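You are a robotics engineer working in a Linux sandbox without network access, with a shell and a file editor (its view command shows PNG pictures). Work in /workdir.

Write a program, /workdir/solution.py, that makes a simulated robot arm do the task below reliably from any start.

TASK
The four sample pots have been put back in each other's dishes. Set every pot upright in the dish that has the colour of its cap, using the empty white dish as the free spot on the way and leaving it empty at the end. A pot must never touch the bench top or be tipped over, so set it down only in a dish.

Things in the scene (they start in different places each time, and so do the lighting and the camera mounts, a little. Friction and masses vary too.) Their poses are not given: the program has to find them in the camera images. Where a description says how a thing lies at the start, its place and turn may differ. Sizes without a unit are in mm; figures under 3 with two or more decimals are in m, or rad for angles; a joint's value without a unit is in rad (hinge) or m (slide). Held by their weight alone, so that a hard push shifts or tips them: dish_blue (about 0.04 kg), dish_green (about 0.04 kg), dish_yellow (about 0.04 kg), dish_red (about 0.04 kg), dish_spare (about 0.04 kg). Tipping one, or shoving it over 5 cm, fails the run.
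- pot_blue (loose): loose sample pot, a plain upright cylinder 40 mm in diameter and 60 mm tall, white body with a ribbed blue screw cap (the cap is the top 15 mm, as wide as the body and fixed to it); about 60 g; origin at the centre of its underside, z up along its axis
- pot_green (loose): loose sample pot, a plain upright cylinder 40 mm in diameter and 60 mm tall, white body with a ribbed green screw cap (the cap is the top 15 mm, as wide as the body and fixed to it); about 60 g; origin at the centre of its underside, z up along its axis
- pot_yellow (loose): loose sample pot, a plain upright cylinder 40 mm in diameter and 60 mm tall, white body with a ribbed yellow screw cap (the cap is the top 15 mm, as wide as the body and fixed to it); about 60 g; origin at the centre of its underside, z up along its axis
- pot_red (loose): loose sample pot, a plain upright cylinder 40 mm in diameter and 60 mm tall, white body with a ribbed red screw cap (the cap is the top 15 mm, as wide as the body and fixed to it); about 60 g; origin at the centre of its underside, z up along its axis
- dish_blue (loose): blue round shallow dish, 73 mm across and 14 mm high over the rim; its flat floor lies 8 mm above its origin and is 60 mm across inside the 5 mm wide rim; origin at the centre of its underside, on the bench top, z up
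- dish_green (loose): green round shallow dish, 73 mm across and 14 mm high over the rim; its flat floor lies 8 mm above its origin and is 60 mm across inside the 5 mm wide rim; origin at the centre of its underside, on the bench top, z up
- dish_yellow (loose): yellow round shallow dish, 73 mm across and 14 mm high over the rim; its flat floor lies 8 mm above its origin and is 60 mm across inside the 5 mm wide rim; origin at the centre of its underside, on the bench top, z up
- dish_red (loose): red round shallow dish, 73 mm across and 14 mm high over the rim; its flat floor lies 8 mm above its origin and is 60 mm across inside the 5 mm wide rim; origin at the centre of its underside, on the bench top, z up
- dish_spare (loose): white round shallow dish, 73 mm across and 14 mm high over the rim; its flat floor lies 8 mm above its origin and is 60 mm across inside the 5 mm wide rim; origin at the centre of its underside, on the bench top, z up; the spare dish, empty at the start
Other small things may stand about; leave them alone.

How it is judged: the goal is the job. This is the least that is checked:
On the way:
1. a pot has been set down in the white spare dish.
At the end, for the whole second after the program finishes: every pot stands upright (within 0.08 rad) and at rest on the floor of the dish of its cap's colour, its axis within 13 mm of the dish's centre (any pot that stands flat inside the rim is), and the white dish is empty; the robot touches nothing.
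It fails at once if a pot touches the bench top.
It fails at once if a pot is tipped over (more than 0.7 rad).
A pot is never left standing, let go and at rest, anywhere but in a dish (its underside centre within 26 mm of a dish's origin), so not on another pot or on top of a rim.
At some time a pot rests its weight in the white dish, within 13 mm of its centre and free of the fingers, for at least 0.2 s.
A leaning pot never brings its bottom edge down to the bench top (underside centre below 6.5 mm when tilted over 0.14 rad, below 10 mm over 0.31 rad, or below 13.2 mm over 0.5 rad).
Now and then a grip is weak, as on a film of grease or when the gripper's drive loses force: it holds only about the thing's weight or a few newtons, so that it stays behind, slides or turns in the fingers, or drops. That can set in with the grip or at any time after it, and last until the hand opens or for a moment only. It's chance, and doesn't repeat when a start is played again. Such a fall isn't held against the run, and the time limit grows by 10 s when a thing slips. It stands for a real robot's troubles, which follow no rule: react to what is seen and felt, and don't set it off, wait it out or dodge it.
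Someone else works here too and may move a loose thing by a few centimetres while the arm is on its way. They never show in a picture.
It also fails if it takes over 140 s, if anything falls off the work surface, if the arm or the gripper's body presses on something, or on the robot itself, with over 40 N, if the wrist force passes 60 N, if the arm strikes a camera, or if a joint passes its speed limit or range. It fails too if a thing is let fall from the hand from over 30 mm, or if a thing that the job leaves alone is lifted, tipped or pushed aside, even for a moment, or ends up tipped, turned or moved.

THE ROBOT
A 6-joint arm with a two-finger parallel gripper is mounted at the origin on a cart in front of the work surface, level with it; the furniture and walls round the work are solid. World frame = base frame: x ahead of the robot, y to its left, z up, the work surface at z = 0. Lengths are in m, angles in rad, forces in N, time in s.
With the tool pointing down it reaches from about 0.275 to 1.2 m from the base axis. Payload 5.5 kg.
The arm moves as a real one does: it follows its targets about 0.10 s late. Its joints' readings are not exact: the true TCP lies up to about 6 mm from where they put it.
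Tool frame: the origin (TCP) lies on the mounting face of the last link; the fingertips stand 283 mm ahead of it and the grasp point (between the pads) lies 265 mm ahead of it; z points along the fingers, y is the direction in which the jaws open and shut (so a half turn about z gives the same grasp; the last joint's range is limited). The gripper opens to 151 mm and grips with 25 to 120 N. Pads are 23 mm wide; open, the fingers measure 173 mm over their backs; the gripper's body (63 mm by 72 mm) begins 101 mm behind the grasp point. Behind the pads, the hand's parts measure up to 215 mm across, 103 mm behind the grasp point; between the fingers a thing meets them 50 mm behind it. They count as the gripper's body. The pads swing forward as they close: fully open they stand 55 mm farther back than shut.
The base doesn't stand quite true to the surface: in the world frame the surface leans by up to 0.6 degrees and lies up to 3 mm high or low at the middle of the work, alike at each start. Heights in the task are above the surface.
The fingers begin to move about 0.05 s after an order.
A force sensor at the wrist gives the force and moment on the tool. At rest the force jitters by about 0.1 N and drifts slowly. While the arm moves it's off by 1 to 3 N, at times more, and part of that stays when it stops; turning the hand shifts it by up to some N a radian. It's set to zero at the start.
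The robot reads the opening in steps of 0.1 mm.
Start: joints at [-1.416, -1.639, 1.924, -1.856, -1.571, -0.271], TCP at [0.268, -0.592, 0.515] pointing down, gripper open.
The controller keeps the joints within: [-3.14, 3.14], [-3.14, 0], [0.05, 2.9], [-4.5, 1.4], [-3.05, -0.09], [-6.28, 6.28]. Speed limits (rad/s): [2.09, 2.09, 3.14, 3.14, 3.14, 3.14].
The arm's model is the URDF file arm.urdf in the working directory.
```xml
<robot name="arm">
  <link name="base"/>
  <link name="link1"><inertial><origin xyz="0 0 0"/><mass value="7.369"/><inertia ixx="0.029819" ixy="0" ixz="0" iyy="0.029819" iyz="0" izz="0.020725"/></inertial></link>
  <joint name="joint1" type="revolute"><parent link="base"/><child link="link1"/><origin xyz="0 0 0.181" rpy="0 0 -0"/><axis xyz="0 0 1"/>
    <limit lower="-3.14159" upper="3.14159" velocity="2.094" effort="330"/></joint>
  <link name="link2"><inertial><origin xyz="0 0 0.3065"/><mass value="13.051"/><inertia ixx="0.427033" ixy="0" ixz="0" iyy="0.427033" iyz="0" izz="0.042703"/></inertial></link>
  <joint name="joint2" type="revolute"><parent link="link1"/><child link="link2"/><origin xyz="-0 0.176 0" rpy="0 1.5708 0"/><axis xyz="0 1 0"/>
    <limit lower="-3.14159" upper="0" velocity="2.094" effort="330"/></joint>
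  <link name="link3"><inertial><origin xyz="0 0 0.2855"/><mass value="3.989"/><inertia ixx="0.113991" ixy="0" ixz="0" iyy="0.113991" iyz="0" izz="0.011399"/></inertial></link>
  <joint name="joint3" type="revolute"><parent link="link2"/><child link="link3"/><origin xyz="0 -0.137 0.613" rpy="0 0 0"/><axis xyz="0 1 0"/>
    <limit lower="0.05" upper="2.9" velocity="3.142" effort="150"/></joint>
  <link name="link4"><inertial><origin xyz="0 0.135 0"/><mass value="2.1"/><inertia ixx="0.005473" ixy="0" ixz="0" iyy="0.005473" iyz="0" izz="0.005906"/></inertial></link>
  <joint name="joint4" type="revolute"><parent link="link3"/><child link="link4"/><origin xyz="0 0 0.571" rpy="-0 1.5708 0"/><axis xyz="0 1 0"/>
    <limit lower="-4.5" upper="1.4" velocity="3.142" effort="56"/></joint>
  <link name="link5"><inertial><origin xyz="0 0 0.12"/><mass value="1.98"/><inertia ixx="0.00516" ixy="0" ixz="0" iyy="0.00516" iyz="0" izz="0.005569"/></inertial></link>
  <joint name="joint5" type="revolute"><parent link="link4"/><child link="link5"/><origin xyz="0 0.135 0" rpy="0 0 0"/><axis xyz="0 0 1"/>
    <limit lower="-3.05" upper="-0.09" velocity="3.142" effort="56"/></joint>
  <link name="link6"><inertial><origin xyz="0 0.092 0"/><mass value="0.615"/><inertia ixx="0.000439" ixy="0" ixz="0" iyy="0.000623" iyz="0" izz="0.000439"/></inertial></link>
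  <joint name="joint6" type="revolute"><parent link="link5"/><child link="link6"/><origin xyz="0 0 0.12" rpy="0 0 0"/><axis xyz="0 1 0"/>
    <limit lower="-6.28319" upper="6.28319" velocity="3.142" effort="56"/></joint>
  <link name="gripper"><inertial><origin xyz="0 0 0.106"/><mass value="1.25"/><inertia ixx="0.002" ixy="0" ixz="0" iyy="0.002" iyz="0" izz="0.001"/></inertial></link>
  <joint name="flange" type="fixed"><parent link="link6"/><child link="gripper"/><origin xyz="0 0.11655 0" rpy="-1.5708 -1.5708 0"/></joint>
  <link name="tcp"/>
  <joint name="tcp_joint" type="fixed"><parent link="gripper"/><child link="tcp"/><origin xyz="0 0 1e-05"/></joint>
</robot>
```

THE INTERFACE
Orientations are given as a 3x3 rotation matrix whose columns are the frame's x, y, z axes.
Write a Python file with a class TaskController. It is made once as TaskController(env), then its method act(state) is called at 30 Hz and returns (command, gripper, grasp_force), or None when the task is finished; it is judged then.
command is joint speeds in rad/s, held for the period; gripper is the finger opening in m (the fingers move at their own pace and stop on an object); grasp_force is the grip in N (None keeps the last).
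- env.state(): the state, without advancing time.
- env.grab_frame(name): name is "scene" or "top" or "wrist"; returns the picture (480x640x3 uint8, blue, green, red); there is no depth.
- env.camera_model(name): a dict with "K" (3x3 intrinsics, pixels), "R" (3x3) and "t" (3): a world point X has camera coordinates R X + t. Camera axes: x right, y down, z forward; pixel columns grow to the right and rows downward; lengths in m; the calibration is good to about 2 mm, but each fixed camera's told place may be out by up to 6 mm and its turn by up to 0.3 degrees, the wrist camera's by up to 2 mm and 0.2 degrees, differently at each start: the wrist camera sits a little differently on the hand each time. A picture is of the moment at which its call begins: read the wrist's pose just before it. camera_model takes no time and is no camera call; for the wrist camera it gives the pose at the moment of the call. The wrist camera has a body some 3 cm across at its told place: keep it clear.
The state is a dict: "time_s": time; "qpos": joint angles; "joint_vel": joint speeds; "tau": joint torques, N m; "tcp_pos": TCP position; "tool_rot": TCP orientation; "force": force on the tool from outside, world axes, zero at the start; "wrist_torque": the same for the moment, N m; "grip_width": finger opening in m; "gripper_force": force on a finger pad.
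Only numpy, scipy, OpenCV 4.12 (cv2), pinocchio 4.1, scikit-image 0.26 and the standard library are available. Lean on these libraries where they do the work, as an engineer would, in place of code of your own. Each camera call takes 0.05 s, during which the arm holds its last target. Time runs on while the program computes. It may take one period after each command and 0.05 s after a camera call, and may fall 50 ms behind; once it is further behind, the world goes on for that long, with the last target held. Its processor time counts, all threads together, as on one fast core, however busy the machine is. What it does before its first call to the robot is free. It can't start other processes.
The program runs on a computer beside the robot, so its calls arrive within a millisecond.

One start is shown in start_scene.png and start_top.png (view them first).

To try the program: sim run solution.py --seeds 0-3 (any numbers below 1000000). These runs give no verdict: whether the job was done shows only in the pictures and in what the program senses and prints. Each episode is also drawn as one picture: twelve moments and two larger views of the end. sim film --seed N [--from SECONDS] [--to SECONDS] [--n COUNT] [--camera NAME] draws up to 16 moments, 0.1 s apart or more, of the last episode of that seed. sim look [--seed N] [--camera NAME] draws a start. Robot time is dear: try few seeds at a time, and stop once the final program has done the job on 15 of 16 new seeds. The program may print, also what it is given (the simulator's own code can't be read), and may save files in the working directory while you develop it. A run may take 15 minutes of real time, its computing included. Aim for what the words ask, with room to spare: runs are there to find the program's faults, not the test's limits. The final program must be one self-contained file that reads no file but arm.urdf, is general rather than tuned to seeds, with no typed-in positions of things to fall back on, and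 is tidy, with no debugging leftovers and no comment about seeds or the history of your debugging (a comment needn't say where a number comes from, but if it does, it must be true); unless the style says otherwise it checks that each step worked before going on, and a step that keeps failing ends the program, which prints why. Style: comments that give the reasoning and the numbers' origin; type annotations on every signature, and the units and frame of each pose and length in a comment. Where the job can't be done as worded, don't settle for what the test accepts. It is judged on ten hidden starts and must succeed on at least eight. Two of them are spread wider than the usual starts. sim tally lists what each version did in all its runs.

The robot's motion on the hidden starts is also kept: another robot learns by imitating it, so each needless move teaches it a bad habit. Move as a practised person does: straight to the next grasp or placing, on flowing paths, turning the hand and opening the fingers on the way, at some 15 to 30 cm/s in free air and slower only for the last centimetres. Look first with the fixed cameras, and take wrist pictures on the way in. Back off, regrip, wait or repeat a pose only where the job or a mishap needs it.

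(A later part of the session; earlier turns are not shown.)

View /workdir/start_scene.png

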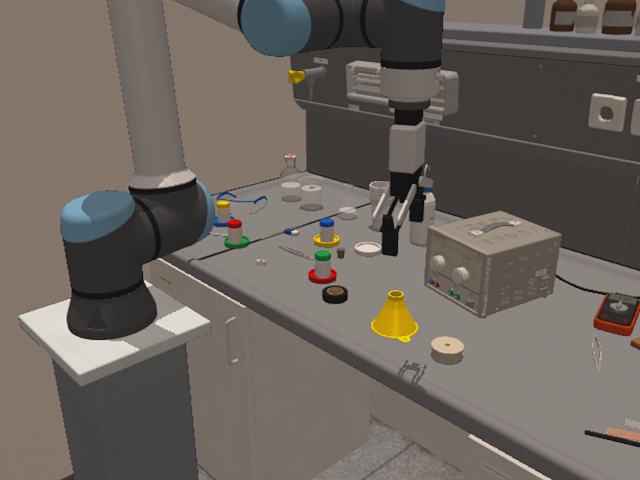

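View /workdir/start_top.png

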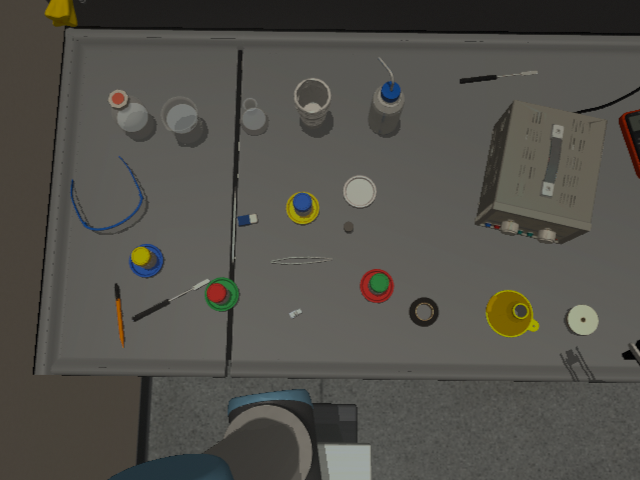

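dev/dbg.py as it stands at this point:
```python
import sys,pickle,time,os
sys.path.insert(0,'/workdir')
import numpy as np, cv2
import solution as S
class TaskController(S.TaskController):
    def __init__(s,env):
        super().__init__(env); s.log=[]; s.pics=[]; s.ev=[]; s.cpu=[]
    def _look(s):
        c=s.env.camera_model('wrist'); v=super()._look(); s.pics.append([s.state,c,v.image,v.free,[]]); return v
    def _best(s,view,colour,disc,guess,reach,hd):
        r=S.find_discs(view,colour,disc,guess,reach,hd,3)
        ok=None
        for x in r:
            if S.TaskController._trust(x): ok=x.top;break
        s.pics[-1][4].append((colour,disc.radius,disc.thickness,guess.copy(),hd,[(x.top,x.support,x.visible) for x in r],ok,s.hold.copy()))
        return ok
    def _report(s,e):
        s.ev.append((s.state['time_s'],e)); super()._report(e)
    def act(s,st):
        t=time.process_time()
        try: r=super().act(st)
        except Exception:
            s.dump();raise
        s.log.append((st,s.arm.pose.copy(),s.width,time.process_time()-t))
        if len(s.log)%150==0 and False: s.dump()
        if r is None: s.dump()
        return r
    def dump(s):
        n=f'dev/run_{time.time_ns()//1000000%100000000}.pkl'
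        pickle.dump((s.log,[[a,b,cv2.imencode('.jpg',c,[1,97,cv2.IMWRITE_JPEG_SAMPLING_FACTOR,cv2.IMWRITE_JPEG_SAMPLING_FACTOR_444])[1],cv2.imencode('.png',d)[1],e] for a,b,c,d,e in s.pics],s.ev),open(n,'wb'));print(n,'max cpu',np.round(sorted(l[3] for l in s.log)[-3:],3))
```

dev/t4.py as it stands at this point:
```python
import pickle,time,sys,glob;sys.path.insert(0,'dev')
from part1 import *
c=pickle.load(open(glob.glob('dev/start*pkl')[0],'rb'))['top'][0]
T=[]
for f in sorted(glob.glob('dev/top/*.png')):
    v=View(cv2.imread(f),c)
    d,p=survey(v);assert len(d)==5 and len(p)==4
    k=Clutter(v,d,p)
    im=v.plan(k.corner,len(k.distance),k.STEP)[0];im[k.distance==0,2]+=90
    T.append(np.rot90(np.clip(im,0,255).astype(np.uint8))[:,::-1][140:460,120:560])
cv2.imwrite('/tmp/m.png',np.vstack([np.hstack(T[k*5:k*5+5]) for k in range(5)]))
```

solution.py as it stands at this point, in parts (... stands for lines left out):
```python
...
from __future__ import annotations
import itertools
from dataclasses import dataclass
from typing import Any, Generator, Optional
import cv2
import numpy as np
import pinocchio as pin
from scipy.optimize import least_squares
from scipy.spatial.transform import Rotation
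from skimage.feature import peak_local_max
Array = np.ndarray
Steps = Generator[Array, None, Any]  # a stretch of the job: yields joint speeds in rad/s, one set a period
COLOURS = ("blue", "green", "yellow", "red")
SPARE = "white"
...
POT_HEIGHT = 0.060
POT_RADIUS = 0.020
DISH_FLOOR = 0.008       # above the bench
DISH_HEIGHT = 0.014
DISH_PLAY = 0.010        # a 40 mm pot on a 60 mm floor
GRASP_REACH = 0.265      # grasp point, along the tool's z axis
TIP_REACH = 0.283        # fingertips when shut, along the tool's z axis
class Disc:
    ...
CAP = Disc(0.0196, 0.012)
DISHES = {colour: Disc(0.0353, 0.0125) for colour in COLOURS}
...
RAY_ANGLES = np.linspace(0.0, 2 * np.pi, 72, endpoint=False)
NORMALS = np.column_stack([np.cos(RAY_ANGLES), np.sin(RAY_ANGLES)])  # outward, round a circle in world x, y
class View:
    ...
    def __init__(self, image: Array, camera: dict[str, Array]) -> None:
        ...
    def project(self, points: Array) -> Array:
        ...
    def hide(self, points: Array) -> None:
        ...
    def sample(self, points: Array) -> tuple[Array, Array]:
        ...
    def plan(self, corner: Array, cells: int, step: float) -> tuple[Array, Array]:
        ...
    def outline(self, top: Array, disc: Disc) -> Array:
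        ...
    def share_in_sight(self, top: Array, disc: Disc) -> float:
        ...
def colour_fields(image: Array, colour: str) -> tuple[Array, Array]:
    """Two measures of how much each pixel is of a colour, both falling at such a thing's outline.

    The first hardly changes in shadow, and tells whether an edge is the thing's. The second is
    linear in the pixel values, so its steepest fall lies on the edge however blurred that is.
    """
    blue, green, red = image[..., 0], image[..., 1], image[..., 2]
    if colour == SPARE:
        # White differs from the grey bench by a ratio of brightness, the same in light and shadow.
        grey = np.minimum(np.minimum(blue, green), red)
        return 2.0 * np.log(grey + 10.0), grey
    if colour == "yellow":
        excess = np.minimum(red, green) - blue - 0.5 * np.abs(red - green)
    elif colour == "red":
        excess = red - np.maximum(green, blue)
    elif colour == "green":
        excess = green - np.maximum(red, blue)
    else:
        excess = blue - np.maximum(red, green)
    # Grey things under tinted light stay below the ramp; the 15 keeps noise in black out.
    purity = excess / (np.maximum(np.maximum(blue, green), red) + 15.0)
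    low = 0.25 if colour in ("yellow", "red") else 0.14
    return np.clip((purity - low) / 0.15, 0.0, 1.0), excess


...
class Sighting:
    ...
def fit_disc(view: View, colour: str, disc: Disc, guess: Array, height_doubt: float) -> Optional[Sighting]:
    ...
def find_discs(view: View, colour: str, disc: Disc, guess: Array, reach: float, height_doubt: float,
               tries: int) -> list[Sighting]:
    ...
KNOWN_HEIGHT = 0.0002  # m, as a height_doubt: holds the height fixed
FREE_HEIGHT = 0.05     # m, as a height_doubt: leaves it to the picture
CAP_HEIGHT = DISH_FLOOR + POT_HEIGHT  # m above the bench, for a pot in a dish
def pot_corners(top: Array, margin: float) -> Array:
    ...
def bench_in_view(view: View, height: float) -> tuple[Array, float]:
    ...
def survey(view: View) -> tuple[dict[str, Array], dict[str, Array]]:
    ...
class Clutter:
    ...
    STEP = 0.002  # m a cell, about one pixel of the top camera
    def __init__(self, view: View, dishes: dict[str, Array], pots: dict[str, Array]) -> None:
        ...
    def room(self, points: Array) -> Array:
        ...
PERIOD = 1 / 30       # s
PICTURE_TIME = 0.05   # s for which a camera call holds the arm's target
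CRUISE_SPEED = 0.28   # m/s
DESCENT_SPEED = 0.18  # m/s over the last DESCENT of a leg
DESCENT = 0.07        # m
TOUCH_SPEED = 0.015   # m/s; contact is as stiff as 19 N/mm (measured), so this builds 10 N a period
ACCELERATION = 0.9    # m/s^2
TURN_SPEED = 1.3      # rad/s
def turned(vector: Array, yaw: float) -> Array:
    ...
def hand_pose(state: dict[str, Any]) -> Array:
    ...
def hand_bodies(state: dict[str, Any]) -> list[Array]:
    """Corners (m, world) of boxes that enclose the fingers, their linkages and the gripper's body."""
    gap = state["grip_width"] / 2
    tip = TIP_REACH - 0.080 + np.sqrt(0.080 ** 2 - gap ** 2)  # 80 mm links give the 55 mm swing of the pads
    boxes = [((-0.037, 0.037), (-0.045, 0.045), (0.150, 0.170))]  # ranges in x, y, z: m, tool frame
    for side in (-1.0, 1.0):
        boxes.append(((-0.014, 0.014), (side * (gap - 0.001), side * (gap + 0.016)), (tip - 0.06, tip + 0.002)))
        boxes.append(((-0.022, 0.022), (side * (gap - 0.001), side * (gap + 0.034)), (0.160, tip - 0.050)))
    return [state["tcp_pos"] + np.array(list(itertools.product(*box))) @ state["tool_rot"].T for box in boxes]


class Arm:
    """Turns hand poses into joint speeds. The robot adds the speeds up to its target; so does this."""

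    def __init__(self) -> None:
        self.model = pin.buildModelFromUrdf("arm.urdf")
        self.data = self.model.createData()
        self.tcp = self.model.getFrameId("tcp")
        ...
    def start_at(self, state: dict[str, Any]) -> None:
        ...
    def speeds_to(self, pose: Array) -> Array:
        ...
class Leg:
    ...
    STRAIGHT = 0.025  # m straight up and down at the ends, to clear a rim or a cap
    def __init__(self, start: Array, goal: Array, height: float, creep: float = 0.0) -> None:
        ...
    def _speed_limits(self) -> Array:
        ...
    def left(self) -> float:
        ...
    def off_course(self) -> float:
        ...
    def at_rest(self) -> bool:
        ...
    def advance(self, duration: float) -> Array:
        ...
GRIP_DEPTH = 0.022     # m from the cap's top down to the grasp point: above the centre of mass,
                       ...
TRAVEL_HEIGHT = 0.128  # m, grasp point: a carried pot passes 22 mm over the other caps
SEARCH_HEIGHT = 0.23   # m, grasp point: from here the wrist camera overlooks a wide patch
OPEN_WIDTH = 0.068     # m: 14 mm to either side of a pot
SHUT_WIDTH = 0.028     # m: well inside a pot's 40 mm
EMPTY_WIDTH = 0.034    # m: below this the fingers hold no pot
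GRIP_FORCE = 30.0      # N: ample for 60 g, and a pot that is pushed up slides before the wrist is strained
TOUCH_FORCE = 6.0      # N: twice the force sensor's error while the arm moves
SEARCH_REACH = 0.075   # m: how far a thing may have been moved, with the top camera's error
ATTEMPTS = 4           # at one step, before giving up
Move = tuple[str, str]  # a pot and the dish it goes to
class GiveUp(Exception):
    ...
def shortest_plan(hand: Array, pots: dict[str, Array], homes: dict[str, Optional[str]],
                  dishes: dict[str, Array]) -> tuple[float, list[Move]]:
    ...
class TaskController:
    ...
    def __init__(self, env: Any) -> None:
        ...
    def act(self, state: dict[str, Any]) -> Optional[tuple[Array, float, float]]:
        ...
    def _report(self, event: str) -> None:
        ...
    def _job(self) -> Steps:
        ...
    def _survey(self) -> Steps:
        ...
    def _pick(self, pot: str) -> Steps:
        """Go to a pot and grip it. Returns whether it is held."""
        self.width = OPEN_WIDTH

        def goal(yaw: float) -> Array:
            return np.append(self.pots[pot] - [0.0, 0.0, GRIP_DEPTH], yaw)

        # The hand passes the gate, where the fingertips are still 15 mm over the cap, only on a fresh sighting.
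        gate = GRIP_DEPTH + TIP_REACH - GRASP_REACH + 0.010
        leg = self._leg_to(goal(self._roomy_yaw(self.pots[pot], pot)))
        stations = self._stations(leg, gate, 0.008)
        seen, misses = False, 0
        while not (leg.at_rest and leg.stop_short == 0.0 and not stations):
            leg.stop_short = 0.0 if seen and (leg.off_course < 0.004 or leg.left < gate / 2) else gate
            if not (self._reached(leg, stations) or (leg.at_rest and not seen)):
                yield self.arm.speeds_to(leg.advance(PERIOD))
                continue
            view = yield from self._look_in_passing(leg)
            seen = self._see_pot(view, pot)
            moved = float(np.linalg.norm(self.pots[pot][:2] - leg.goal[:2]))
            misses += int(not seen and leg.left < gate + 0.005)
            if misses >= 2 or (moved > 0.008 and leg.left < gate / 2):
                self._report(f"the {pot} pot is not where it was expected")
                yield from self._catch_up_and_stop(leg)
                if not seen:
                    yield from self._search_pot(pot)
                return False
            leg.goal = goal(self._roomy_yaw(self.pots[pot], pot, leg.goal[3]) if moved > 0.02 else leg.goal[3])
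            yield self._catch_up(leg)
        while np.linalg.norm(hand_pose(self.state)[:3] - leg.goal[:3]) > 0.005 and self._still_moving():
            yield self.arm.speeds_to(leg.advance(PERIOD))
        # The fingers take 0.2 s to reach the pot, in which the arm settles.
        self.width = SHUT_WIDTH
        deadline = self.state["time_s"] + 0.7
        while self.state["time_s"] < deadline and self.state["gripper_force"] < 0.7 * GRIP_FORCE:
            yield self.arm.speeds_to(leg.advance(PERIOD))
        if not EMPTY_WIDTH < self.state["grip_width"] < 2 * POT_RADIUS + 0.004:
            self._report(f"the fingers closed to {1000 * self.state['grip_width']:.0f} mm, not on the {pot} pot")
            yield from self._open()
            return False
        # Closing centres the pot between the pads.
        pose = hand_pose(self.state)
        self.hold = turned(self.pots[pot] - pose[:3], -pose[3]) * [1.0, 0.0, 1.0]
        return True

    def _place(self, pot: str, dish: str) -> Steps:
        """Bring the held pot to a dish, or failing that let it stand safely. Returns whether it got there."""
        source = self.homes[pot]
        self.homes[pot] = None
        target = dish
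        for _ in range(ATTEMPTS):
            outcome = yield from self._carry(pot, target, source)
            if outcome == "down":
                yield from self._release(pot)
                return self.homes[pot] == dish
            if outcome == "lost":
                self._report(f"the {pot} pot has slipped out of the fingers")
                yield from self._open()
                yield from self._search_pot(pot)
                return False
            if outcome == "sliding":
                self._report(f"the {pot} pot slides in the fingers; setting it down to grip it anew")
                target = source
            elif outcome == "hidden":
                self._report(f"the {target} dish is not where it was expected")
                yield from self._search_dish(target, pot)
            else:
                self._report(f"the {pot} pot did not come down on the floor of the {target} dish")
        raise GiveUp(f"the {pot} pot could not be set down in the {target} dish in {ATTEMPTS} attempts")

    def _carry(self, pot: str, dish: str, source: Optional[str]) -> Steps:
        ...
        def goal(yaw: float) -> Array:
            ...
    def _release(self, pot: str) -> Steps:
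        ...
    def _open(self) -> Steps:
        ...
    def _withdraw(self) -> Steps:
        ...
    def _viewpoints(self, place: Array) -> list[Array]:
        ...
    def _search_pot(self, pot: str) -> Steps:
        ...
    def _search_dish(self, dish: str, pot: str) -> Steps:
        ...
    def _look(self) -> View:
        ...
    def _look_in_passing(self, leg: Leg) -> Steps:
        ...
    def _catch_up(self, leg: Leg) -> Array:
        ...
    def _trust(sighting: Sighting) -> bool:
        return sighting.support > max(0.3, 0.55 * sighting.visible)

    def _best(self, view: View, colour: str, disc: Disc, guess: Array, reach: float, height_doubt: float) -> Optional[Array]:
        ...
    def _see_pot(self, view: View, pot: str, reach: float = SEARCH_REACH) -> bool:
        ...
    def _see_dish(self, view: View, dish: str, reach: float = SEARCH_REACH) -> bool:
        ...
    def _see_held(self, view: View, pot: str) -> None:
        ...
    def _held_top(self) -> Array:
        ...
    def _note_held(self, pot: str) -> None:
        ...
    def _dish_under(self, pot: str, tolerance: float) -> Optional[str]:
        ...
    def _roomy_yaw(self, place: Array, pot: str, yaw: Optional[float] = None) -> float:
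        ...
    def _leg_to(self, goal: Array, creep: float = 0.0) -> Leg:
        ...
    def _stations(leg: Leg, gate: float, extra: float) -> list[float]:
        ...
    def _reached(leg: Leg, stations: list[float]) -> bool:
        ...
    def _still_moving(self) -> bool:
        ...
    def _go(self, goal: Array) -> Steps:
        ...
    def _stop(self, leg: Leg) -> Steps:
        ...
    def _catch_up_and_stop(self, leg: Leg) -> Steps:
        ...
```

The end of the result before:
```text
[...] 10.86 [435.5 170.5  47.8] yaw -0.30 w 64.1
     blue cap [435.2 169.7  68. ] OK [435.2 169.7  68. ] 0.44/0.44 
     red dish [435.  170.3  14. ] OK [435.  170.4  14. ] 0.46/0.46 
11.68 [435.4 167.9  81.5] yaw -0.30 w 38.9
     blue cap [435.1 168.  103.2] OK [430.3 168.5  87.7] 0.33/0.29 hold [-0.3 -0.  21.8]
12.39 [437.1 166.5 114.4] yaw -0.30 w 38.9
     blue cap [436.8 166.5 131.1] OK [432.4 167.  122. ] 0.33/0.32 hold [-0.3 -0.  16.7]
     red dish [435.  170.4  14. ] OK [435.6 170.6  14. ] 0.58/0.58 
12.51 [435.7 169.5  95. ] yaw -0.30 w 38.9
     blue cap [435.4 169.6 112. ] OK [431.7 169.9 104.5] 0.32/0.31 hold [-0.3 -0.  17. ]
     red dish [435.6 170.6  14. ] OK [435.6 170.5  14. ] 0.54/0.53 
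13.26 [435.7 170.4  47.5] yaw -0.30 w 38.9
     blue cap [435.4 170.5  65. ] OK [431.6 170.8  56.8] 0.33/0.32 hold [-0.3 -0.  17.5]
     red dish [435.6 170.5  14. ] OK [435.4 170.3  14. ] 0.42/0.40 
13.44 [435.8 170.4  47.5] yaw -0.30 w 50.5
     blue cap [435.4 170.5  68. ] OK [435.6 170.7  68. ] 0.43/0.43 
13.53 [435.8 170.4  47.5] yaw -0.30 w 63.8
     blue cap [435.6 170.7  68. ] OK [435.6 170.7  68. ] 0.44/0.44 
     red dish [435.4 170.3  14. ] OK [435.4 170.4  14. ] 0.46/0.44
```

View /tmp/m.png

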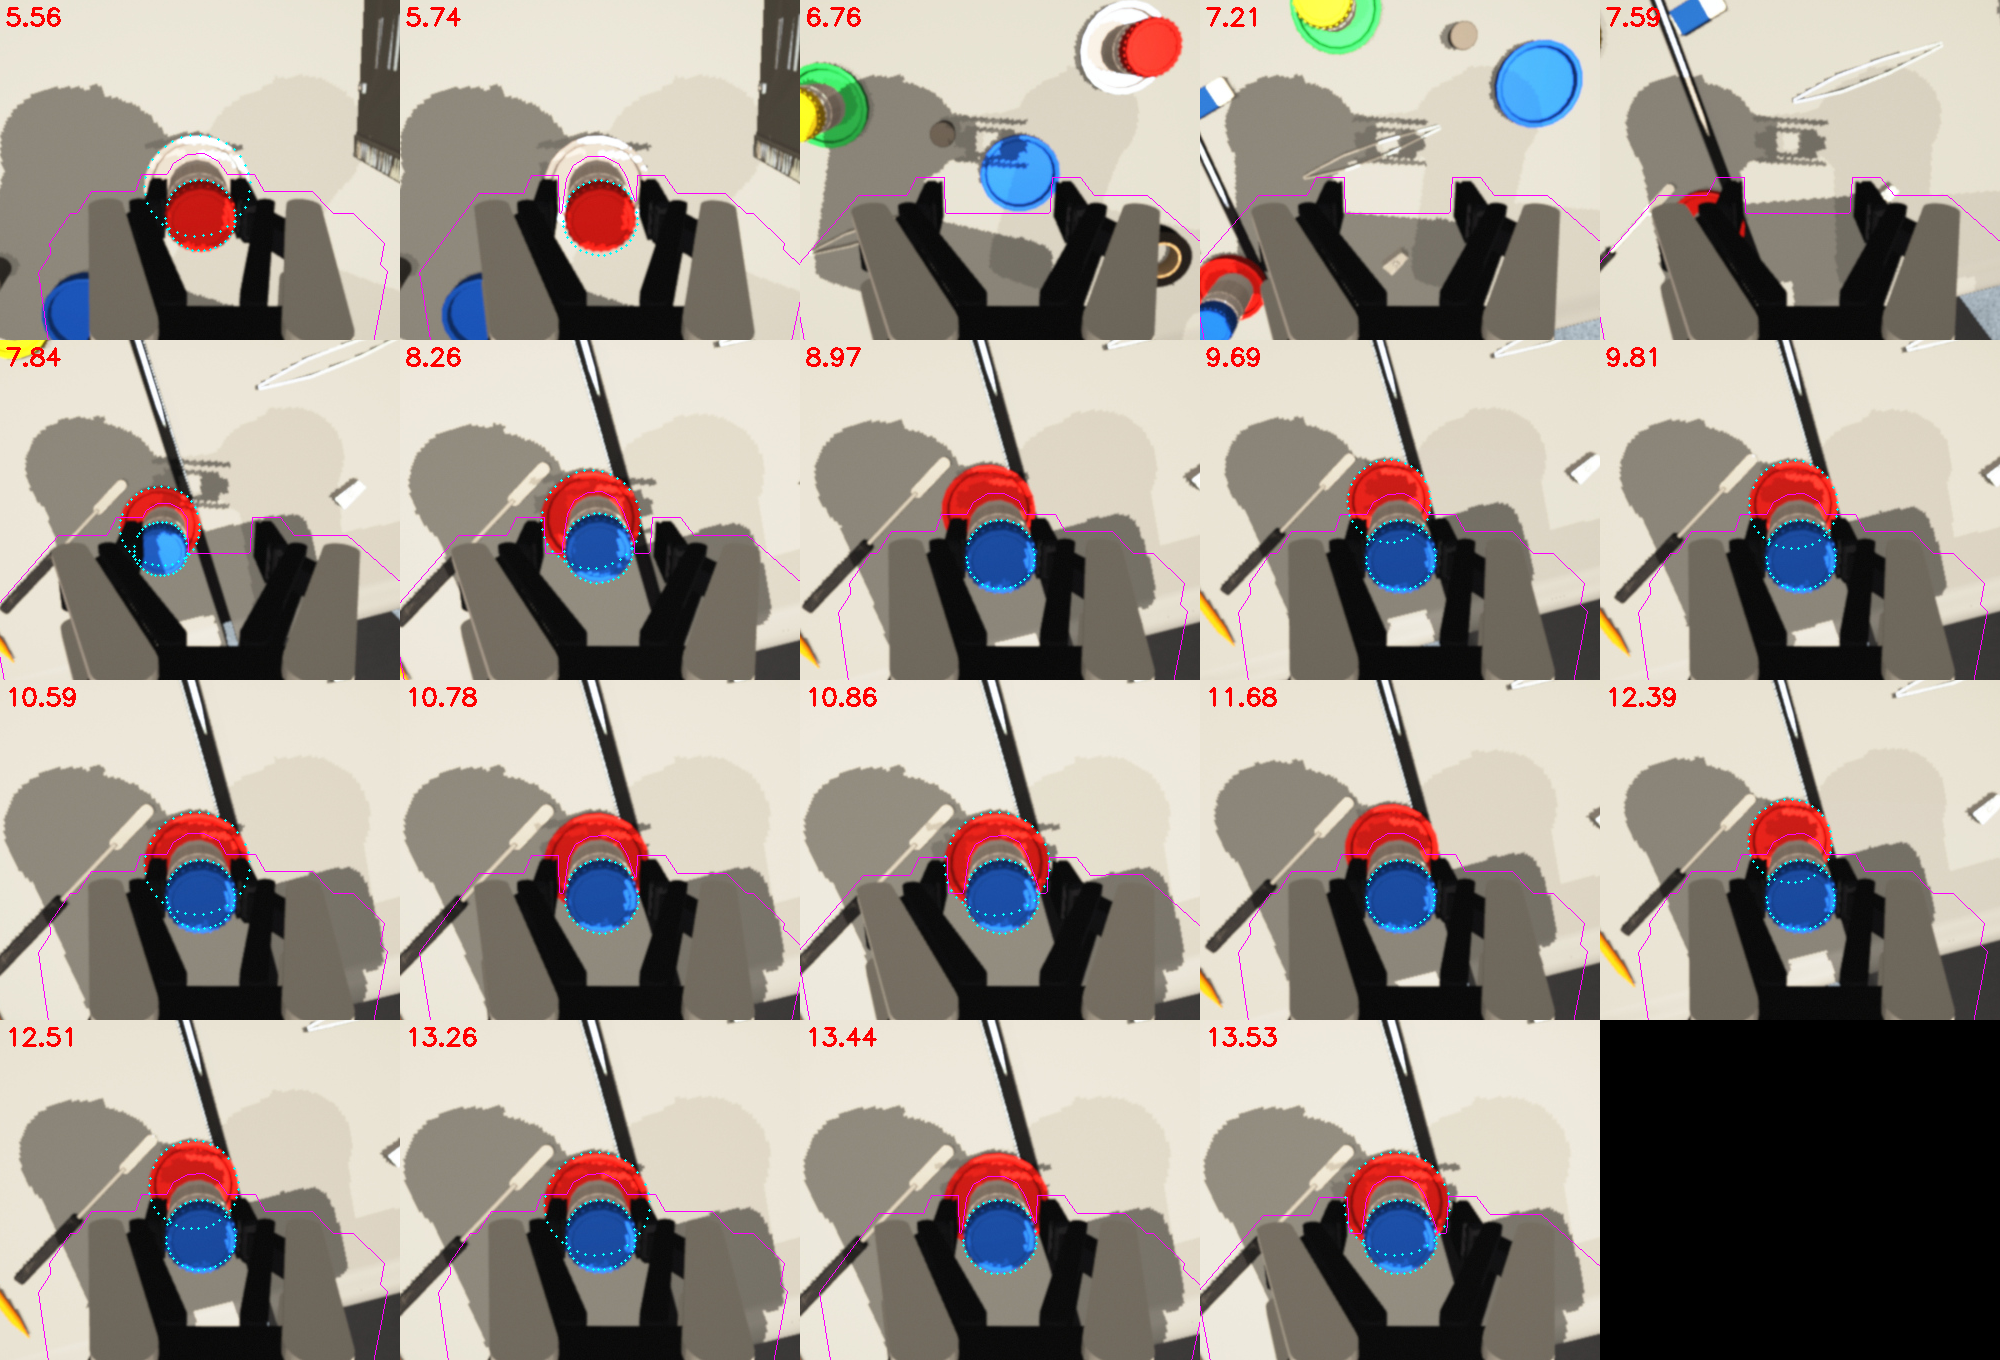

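```bash
cd /workdir; python - <<'E'
s=open('solution.py').read()
i=s.index('    boxes = [((-0.037');j=s.index('class Arm:')
s=s[:i]+'''    # Each body joins two rectangles: (half thickness in x, y from, y to, z) in m, tool frame, read off wrist pictures.
    parts = [[(0.020, 0.0, 0.040, 0.110), (0.020, 0.0, 0.040, 0.148)],
             [(0.012, gap, gap + 0.016, tip - 0.050), (0.012, gap, gap + 0.012, tip)],
             [(0.018, 0.008, 0.042, 0.135), (0.016, gap + 0.002, gap + 0.034, tip - 0.050)]]
    bodies = [np.array([[x, side * y, z] for half, *span, z in part for x in (-half, half) for y in span])
              for part in parts for side in (-1, 1)]
    return [state["tcp_pos"] + body @ state["tool_rot"].T for body in bodies]


'''+s[j:]
s=s.replace("boxes that enclose","convex bodies that enclose")
s=s.replace('''        grey = np.minimum(np.minimum(blue, green), red)
        return 2.0 * np.log(grey + 10.0), grey''','''        # The camera squeezes bright tones together; the second term spreads them out again.
        grey = np.minimum(np.minimum(blue, green), red)
        return 2.0 * np.log(grey + 10.0) - 0.8 * np.log(270.0 - grey), grey''')
open('solution.py','w').write(s)
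E
cat > dev/replay.py <<'E'
import sys,pickle,cv2,numpy as np,glob
sys.path.insert(0,'.')
import solution as S
np.set_printoptions(precision=1,suppress=True)
T=[]
for f in sorted(glob.glob('dev/run_*.pkl')):
  log,pics,ev=pickle.load(open(f,'rb'));H=[];W=[];B=[]
  for k,(st,c,im,fr,fs) in enumerate(pics):
    im=cv2.imdecode(im,1);v=S.View(im,c);p=S.hand_pose(st);B.append(np.median(im[:200].reshape(-1,3),0))
    for b in S.hand_bodies(st):v.hide(b)
    for col,r,th,g,hd,res,ok,hold in fs:
        if hd>.01:
            x=S.find_discs(v,col,S.CAP,g,.02,hd,3)[0]
            eye,sight=S.turned(v.eye-p[:3],-p[3]),S.turned(x.top-v.eye,-p[3])
            z=eye[2]+sight[2]*(hold[0]-eye[0])/sight[0]
            H.append((z*1e3,(x.top[2]-p[2])*1e3,x.support*100,S.turned(x.top-p[:3],-p[3])[1]*1e3));v.hide(S.pot_corners(g,.002))
        if col=='white' and st['grip_width']<.045:
            x=S.find_discs(v,col,S.DISHES[col],g,.075,hd,3);W.append(' '.join('%.2f/%.2f'%(a.support,a.visible) for a in x[:2]))
            if len(W)<=6:
              cv2.drawContours(im,cv2.findContours(255-v.free,1,1)[0],-1,(255,0,255),1);T.append(im[60:400,160:520])
  H=np.array(H);print(f,'bench',np.max(B,0),'hold',H.mean(0),H.std(0),H.min(0),H.max(0));print('   ',W)
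T=T[:36];T+=[T[0]*0]*(-len(T)%6)
cv2.imwrite('/tmp/m.png',np.vstack([np.hstack(T[k:k+6]) for k in range(0,len(T),6)]))
E
python dev/replay.py
```

View /tmp/m.png

```text
dev/run_19317620.pkl bench [169. 185. 197.] hold [19.4 16.8 67.4  1.5] [0.5 1.5 2.6 0.1] [18.5 13.8 56.9  1.4] [20.4 18.8 70.8  1.7]
    ['1.00/1.00 0.15/1.00', '1.00/1.00 0.19/1.00', '0.51/0.53 0.22/1.00', '0.53/0.51 0.25/0.94', '0.44/0.42 0.31/0.42', '0.64/0.64 0.33/0.58', '0.58/0.58 0.36/0.53', '0.44/0.44 0.32/0.42']
dev/run_19324039.pkl bench [206. 215. 219.] hold [19.6 17.1 70.1  0.1] [0.5 1.5 2.7 0.1] [18.7 14.8 55.6 -0.2] [20.5 19.8 72.2  0.2]
    ['', '0.47/0.47', '1.00/1.00 0.18/1.00', '0.81/0.82 0.38/0.92', '0.49/0.54 0.21/1.00', '0.43/0.43 0.19/0.82', '0.62/0.62 0.22/1.00', '0.58/0.58 0.15/0.76', '0.46/0.44 0.21/0.93', '0.22/0.67 0.21/0.61', '0.38/0.38 0.24/1.00', '1.00/1.00 0.17/1.00', '0.71/0.69 0.25/1.00', '0.43/0.43 0.17/0.96']
dev/run_19329845.pkl bench [179. 187. 191.] hold [19.6 16.1 71.3 -0.4] [0.2 1.  1.1 0.1] [19.3 14.9 69.4 -0.7] [20.  18.  73.6 -0.1]
    ['', '0.44/0.44 0.28/0.40', '1.00/1.00 0.24/0.94', '0.89/0.88 0.25/0.75', '0.57/0.58 0.29/0.51', '0.57/0.57 0.25/0.57', '0.43/0.43 0.25/1.00']
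dev/run_19335315.pkl bench [193. 201. 205.] hold [18.6 14.4 69.9 -0. ] [0.3 0.9 1.9 0.1] [18.  12.3 68.1 -0.2] [19.2 15.9 72.2  0.1]
    ['0.14/0.24', '0.15/0.38', '0.56/0.54 0.17/1.00', '0.44/0.43 0.19/1.00', '', '1.00/1.00 0.18/1.00', '1.00/1.00 0.39/1.00', '0.60/0.61 0.25/1.00', '0.42/0.42 0.18/1.00', '0.62/0.62 0.19/1.00', '0.58/0.57 0.19/1.00', '0.44/0.43 0.18/1.00', '0.64/0.62 0.19/1.00', '0.57/0.57 0.18/1.00', '0.44/0.44 0.21/1.00', '0.62/0.62 0.18/1.00', '0.57/0.57 0.21/1.00', '0.44/0.44 0.19/1.00']
dev/run_19379558.pkl bench [170. 174. 175.] hold [19.4 16.1 69.5 -0.6] [0.7 1.7 1.3 0.1] [18.2 13.5 66.7 -0.8] [20.9 19.1 72.2 -0.4]
    ['', '', '', '0.19/0.42 0.18/0.39', '0.15/0.29 0.11/0.69', '0.44/0.44 0.24/1.00', '0.44/0.44 0.17/0.75', '0.15/0.32', '0.28/0.26 0.25/0.88', '0.15/0.72 0.12/0.33', '0.17/0.56 0.15/0.86', '0.53/0.53 0.15/0.76', '0.43/0.43 0.21/0.72', '0.62/0.62 0.19/0.97', '0.58/0.58 0.18/0.82', '0.44/0.44 0.18/0.78']
dev/run_19380780.pkl bench [217. 231. 237.] hold [19.4 15.8 71.5 -0.4] [1.1 2.2 1.  0.1] [18.  12.4 70.8 -0.5] [25.4 20.8 73.6 -0.2]
    ['1.00/1.00 0.33/1.00', '1.00/1.00 0.31/1.00', '0.69/0.68 0.21/1.00', '0.42/0.42 0.24/1.00', '', '', '0.15/0.58', '1.00/1.00 0.15/0.92', '1.00/1.00 0.18/1.00', '0.60/0.58 0.35/0.57', '0.42/0.42 0.25/0.40']
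```

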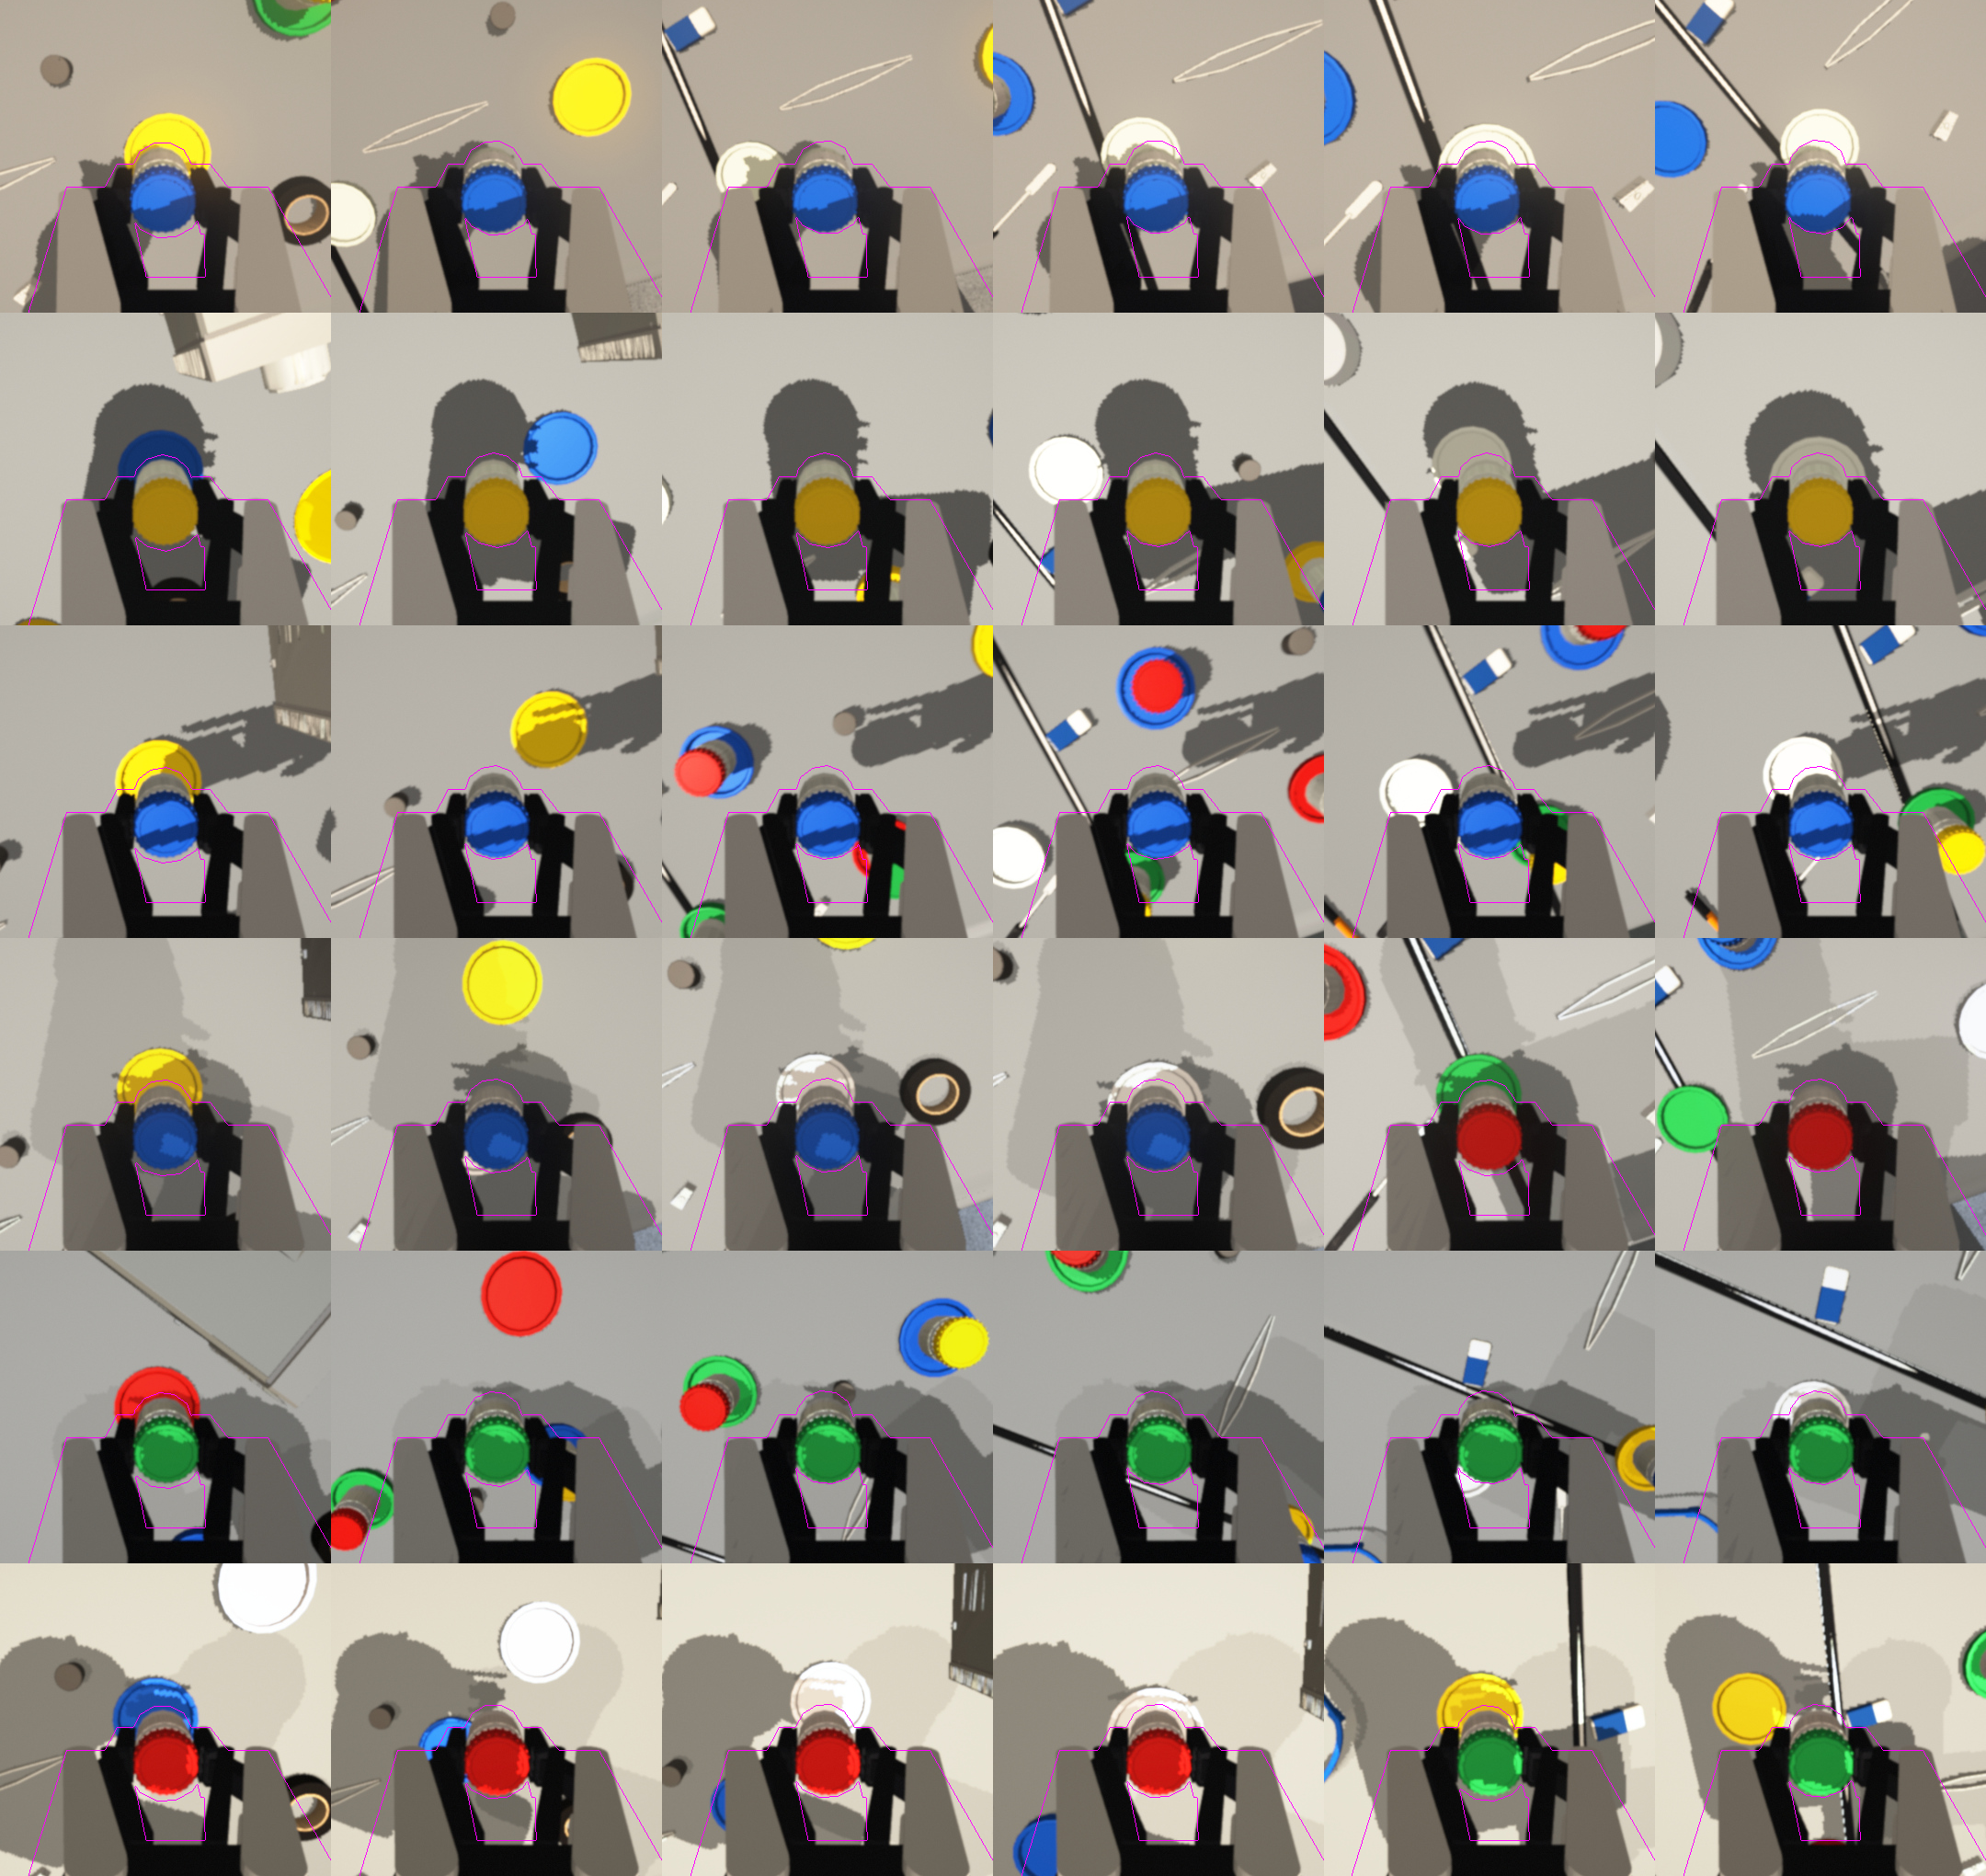

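```bash
cd /workdir; python - <<'E'
s=open('solution.py').read()
i=s.index("        # The fingers take 0.2 s to reach the pot");j=s.index("    def _place(")
s=s[:i]+'''        # The fingers take 0.2 s to reach the pot, in which the arm settles and a last picture is taken.
        self.width = SHUT_WIDTH
        deadline = self.state["time_s"] + 0.7
        while self.state["time_s"] < deadline and self.state["grip_width"] > 2 * POT_RADIUS + 0.008:
            yield self.arm.speeds_to(leg.advance(PERIOD))
        self._see_pot(self._look(), pot, 0.015)
        pose = hand_pose(self.state)
        self.hold = turned(self.pots[pot] - pose[:3], -pose[3]) * [1.0, 0.0, 1.0]  # the pads centre it along y
        yield np.zeros(6)
        while self.state["time_s"] < deadline and self.state["gripper_force"] < 0.7 * GRIP_FORCE:
            yield np.zeros(6)
        if not EMPTY_WIDTH < self.state["grip_width"] < 2 * POT_RADIUS + 0.004:
            self._report(f"the fingers closed to {1000 * self.state['grip_width']:.0f} mm, not on the {pot} pot")
            yield from self._open()
            return False
        return True

'''+s[j:]
s=s.replace("0.55 * sighting.visible","0.6 * sighting.visible")
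open('solution.py','w').write(s)
E
rm dev/run_*; sim run dev/dbg.py --seeds 5-12 | grep -v "pot stands in the .* dish$"
```

```text
seed 5: ran (36.93 s, 0.39 s of it while the program computed)
  peaks (forces smoothed over 0.04 s; joint_speed as a share of its limit): {'wrist_N': 19.07, 'joint_speed': 0.51}
  printed:
     35.5 s: every pot stands in the dish of its colour
    dev/run_19520713.pkl max cpu [0.022 0.024 0.225]
seed 6: ran (36.63 s, 0.38 s of it while the program computed)
  peaks (forces smoothed over 0.04 s; joint_speed as a share of its limit): {'wrist_N': 18.39, 'joint_speed': 0.33}
  printed:
     35.2 s: every pot stands in the dish of its colour
    dev/run_19522102.pkl max cpu [0.026 0.027 0.226]
seed 7: ran (31.91 s, 0.39 s of it while the program computed)
  peaks (forces smoothed over 0.04 s; joint_speed as a share of its limit): {'wrist_N': 16.53, 'joint_speed': 0.33}
  printed:
     30.5 s: every pot stands in the dish of its colour
    dev/run_19516863.pkl max cpu [0.023 0.024 0.245]
seed 8: ran (32.38 s, 0.37 s of it while the program computed)
  peaks (forces smoothed over 0.04 s; joint_speed as a share of its limit): {'wrist_N': 15.22, 'joint_speed': 0.3}; upsets: ['dish_spare was moved 16 mm at 4.4 s']
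  printed:
     31.0 s: every pot stands in the dish of its colour
    dev/run_19544836.pkl max cpu [0.022 0.023 0.239]
seed 9: ran (33.91 s, 0.38 s of it while the program computed)
  peaks (forces smoothed over 0.04 s; joint_speed as a share of its limit): {'wrist_N': 15.37, 'joint_speed': 0.36}; upsets: ['dish_spare was moved 22 mm at 4.7 s']
  printed:
      5.6 s: the white dish is not where it was expected
     32.5 s: every pot stands in the dish of its colour
    dev/run_19589090.pkl max cpu [0.022 0.022 0.241]
seed 10: ran (34.88 s, 0.39 s of it while the program computed)
  peaks (forces smoothed over 0.04 s; joint_speed as a share of its limit): {'wrist_N': 15.8, 'joint_speed': 0.38}
  printed:
     33.4 s: every pot stands in the dish of its colour
    dev/run_19570295.pkl max cpu [0.023 0.025 0.242]
seed 11: ran (35.37 s, 0.38 s of it while the program computed)
  peaks (forces smoothed over 0.04 s; joint_speed as a share of its limit): {'wrist_N': 21.2, 'joint_speed': 0.43}
  printed:
     33.9 s: every pot stands in the dish of its colour
    dev/run_19586265.pkl max cpu [0.022 0.023 0.244]
seed 12: ran (35.71 s, 0.39 s of it while the program computed)
  peaks (forces smoothed over 0.04 s; joint_speed as a share of its limit): {'wrist_N': 16.81, 'joint_speed': 0.35}
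  printed:
     34.3 s: every pot stands in the dish of its colour
    dev/run_19590148.pkl max cpu [0.02  0.022 0.251]
seed 5 drawn, picture: /workdir/pics/film_18_5.png
seed 6 drawn, picture: /workdir/pics/film_18_6.png
seed 7 drawn, picture: /workdir/pics/film_18_7.png
seed 8 drawn, picture: /workdir/pics/film_18_8.png
seed 9 drawn, picture: /workdir/pics/film_18_9.png
seed 10 drawn, picture: /workdir/pics/film_18_10.png
seed 11 drawn, picture: /workdir/pics/film_18_11.png
seed 12 drawn, picture: /workdir/pics/film_18_12.png
8 run
```

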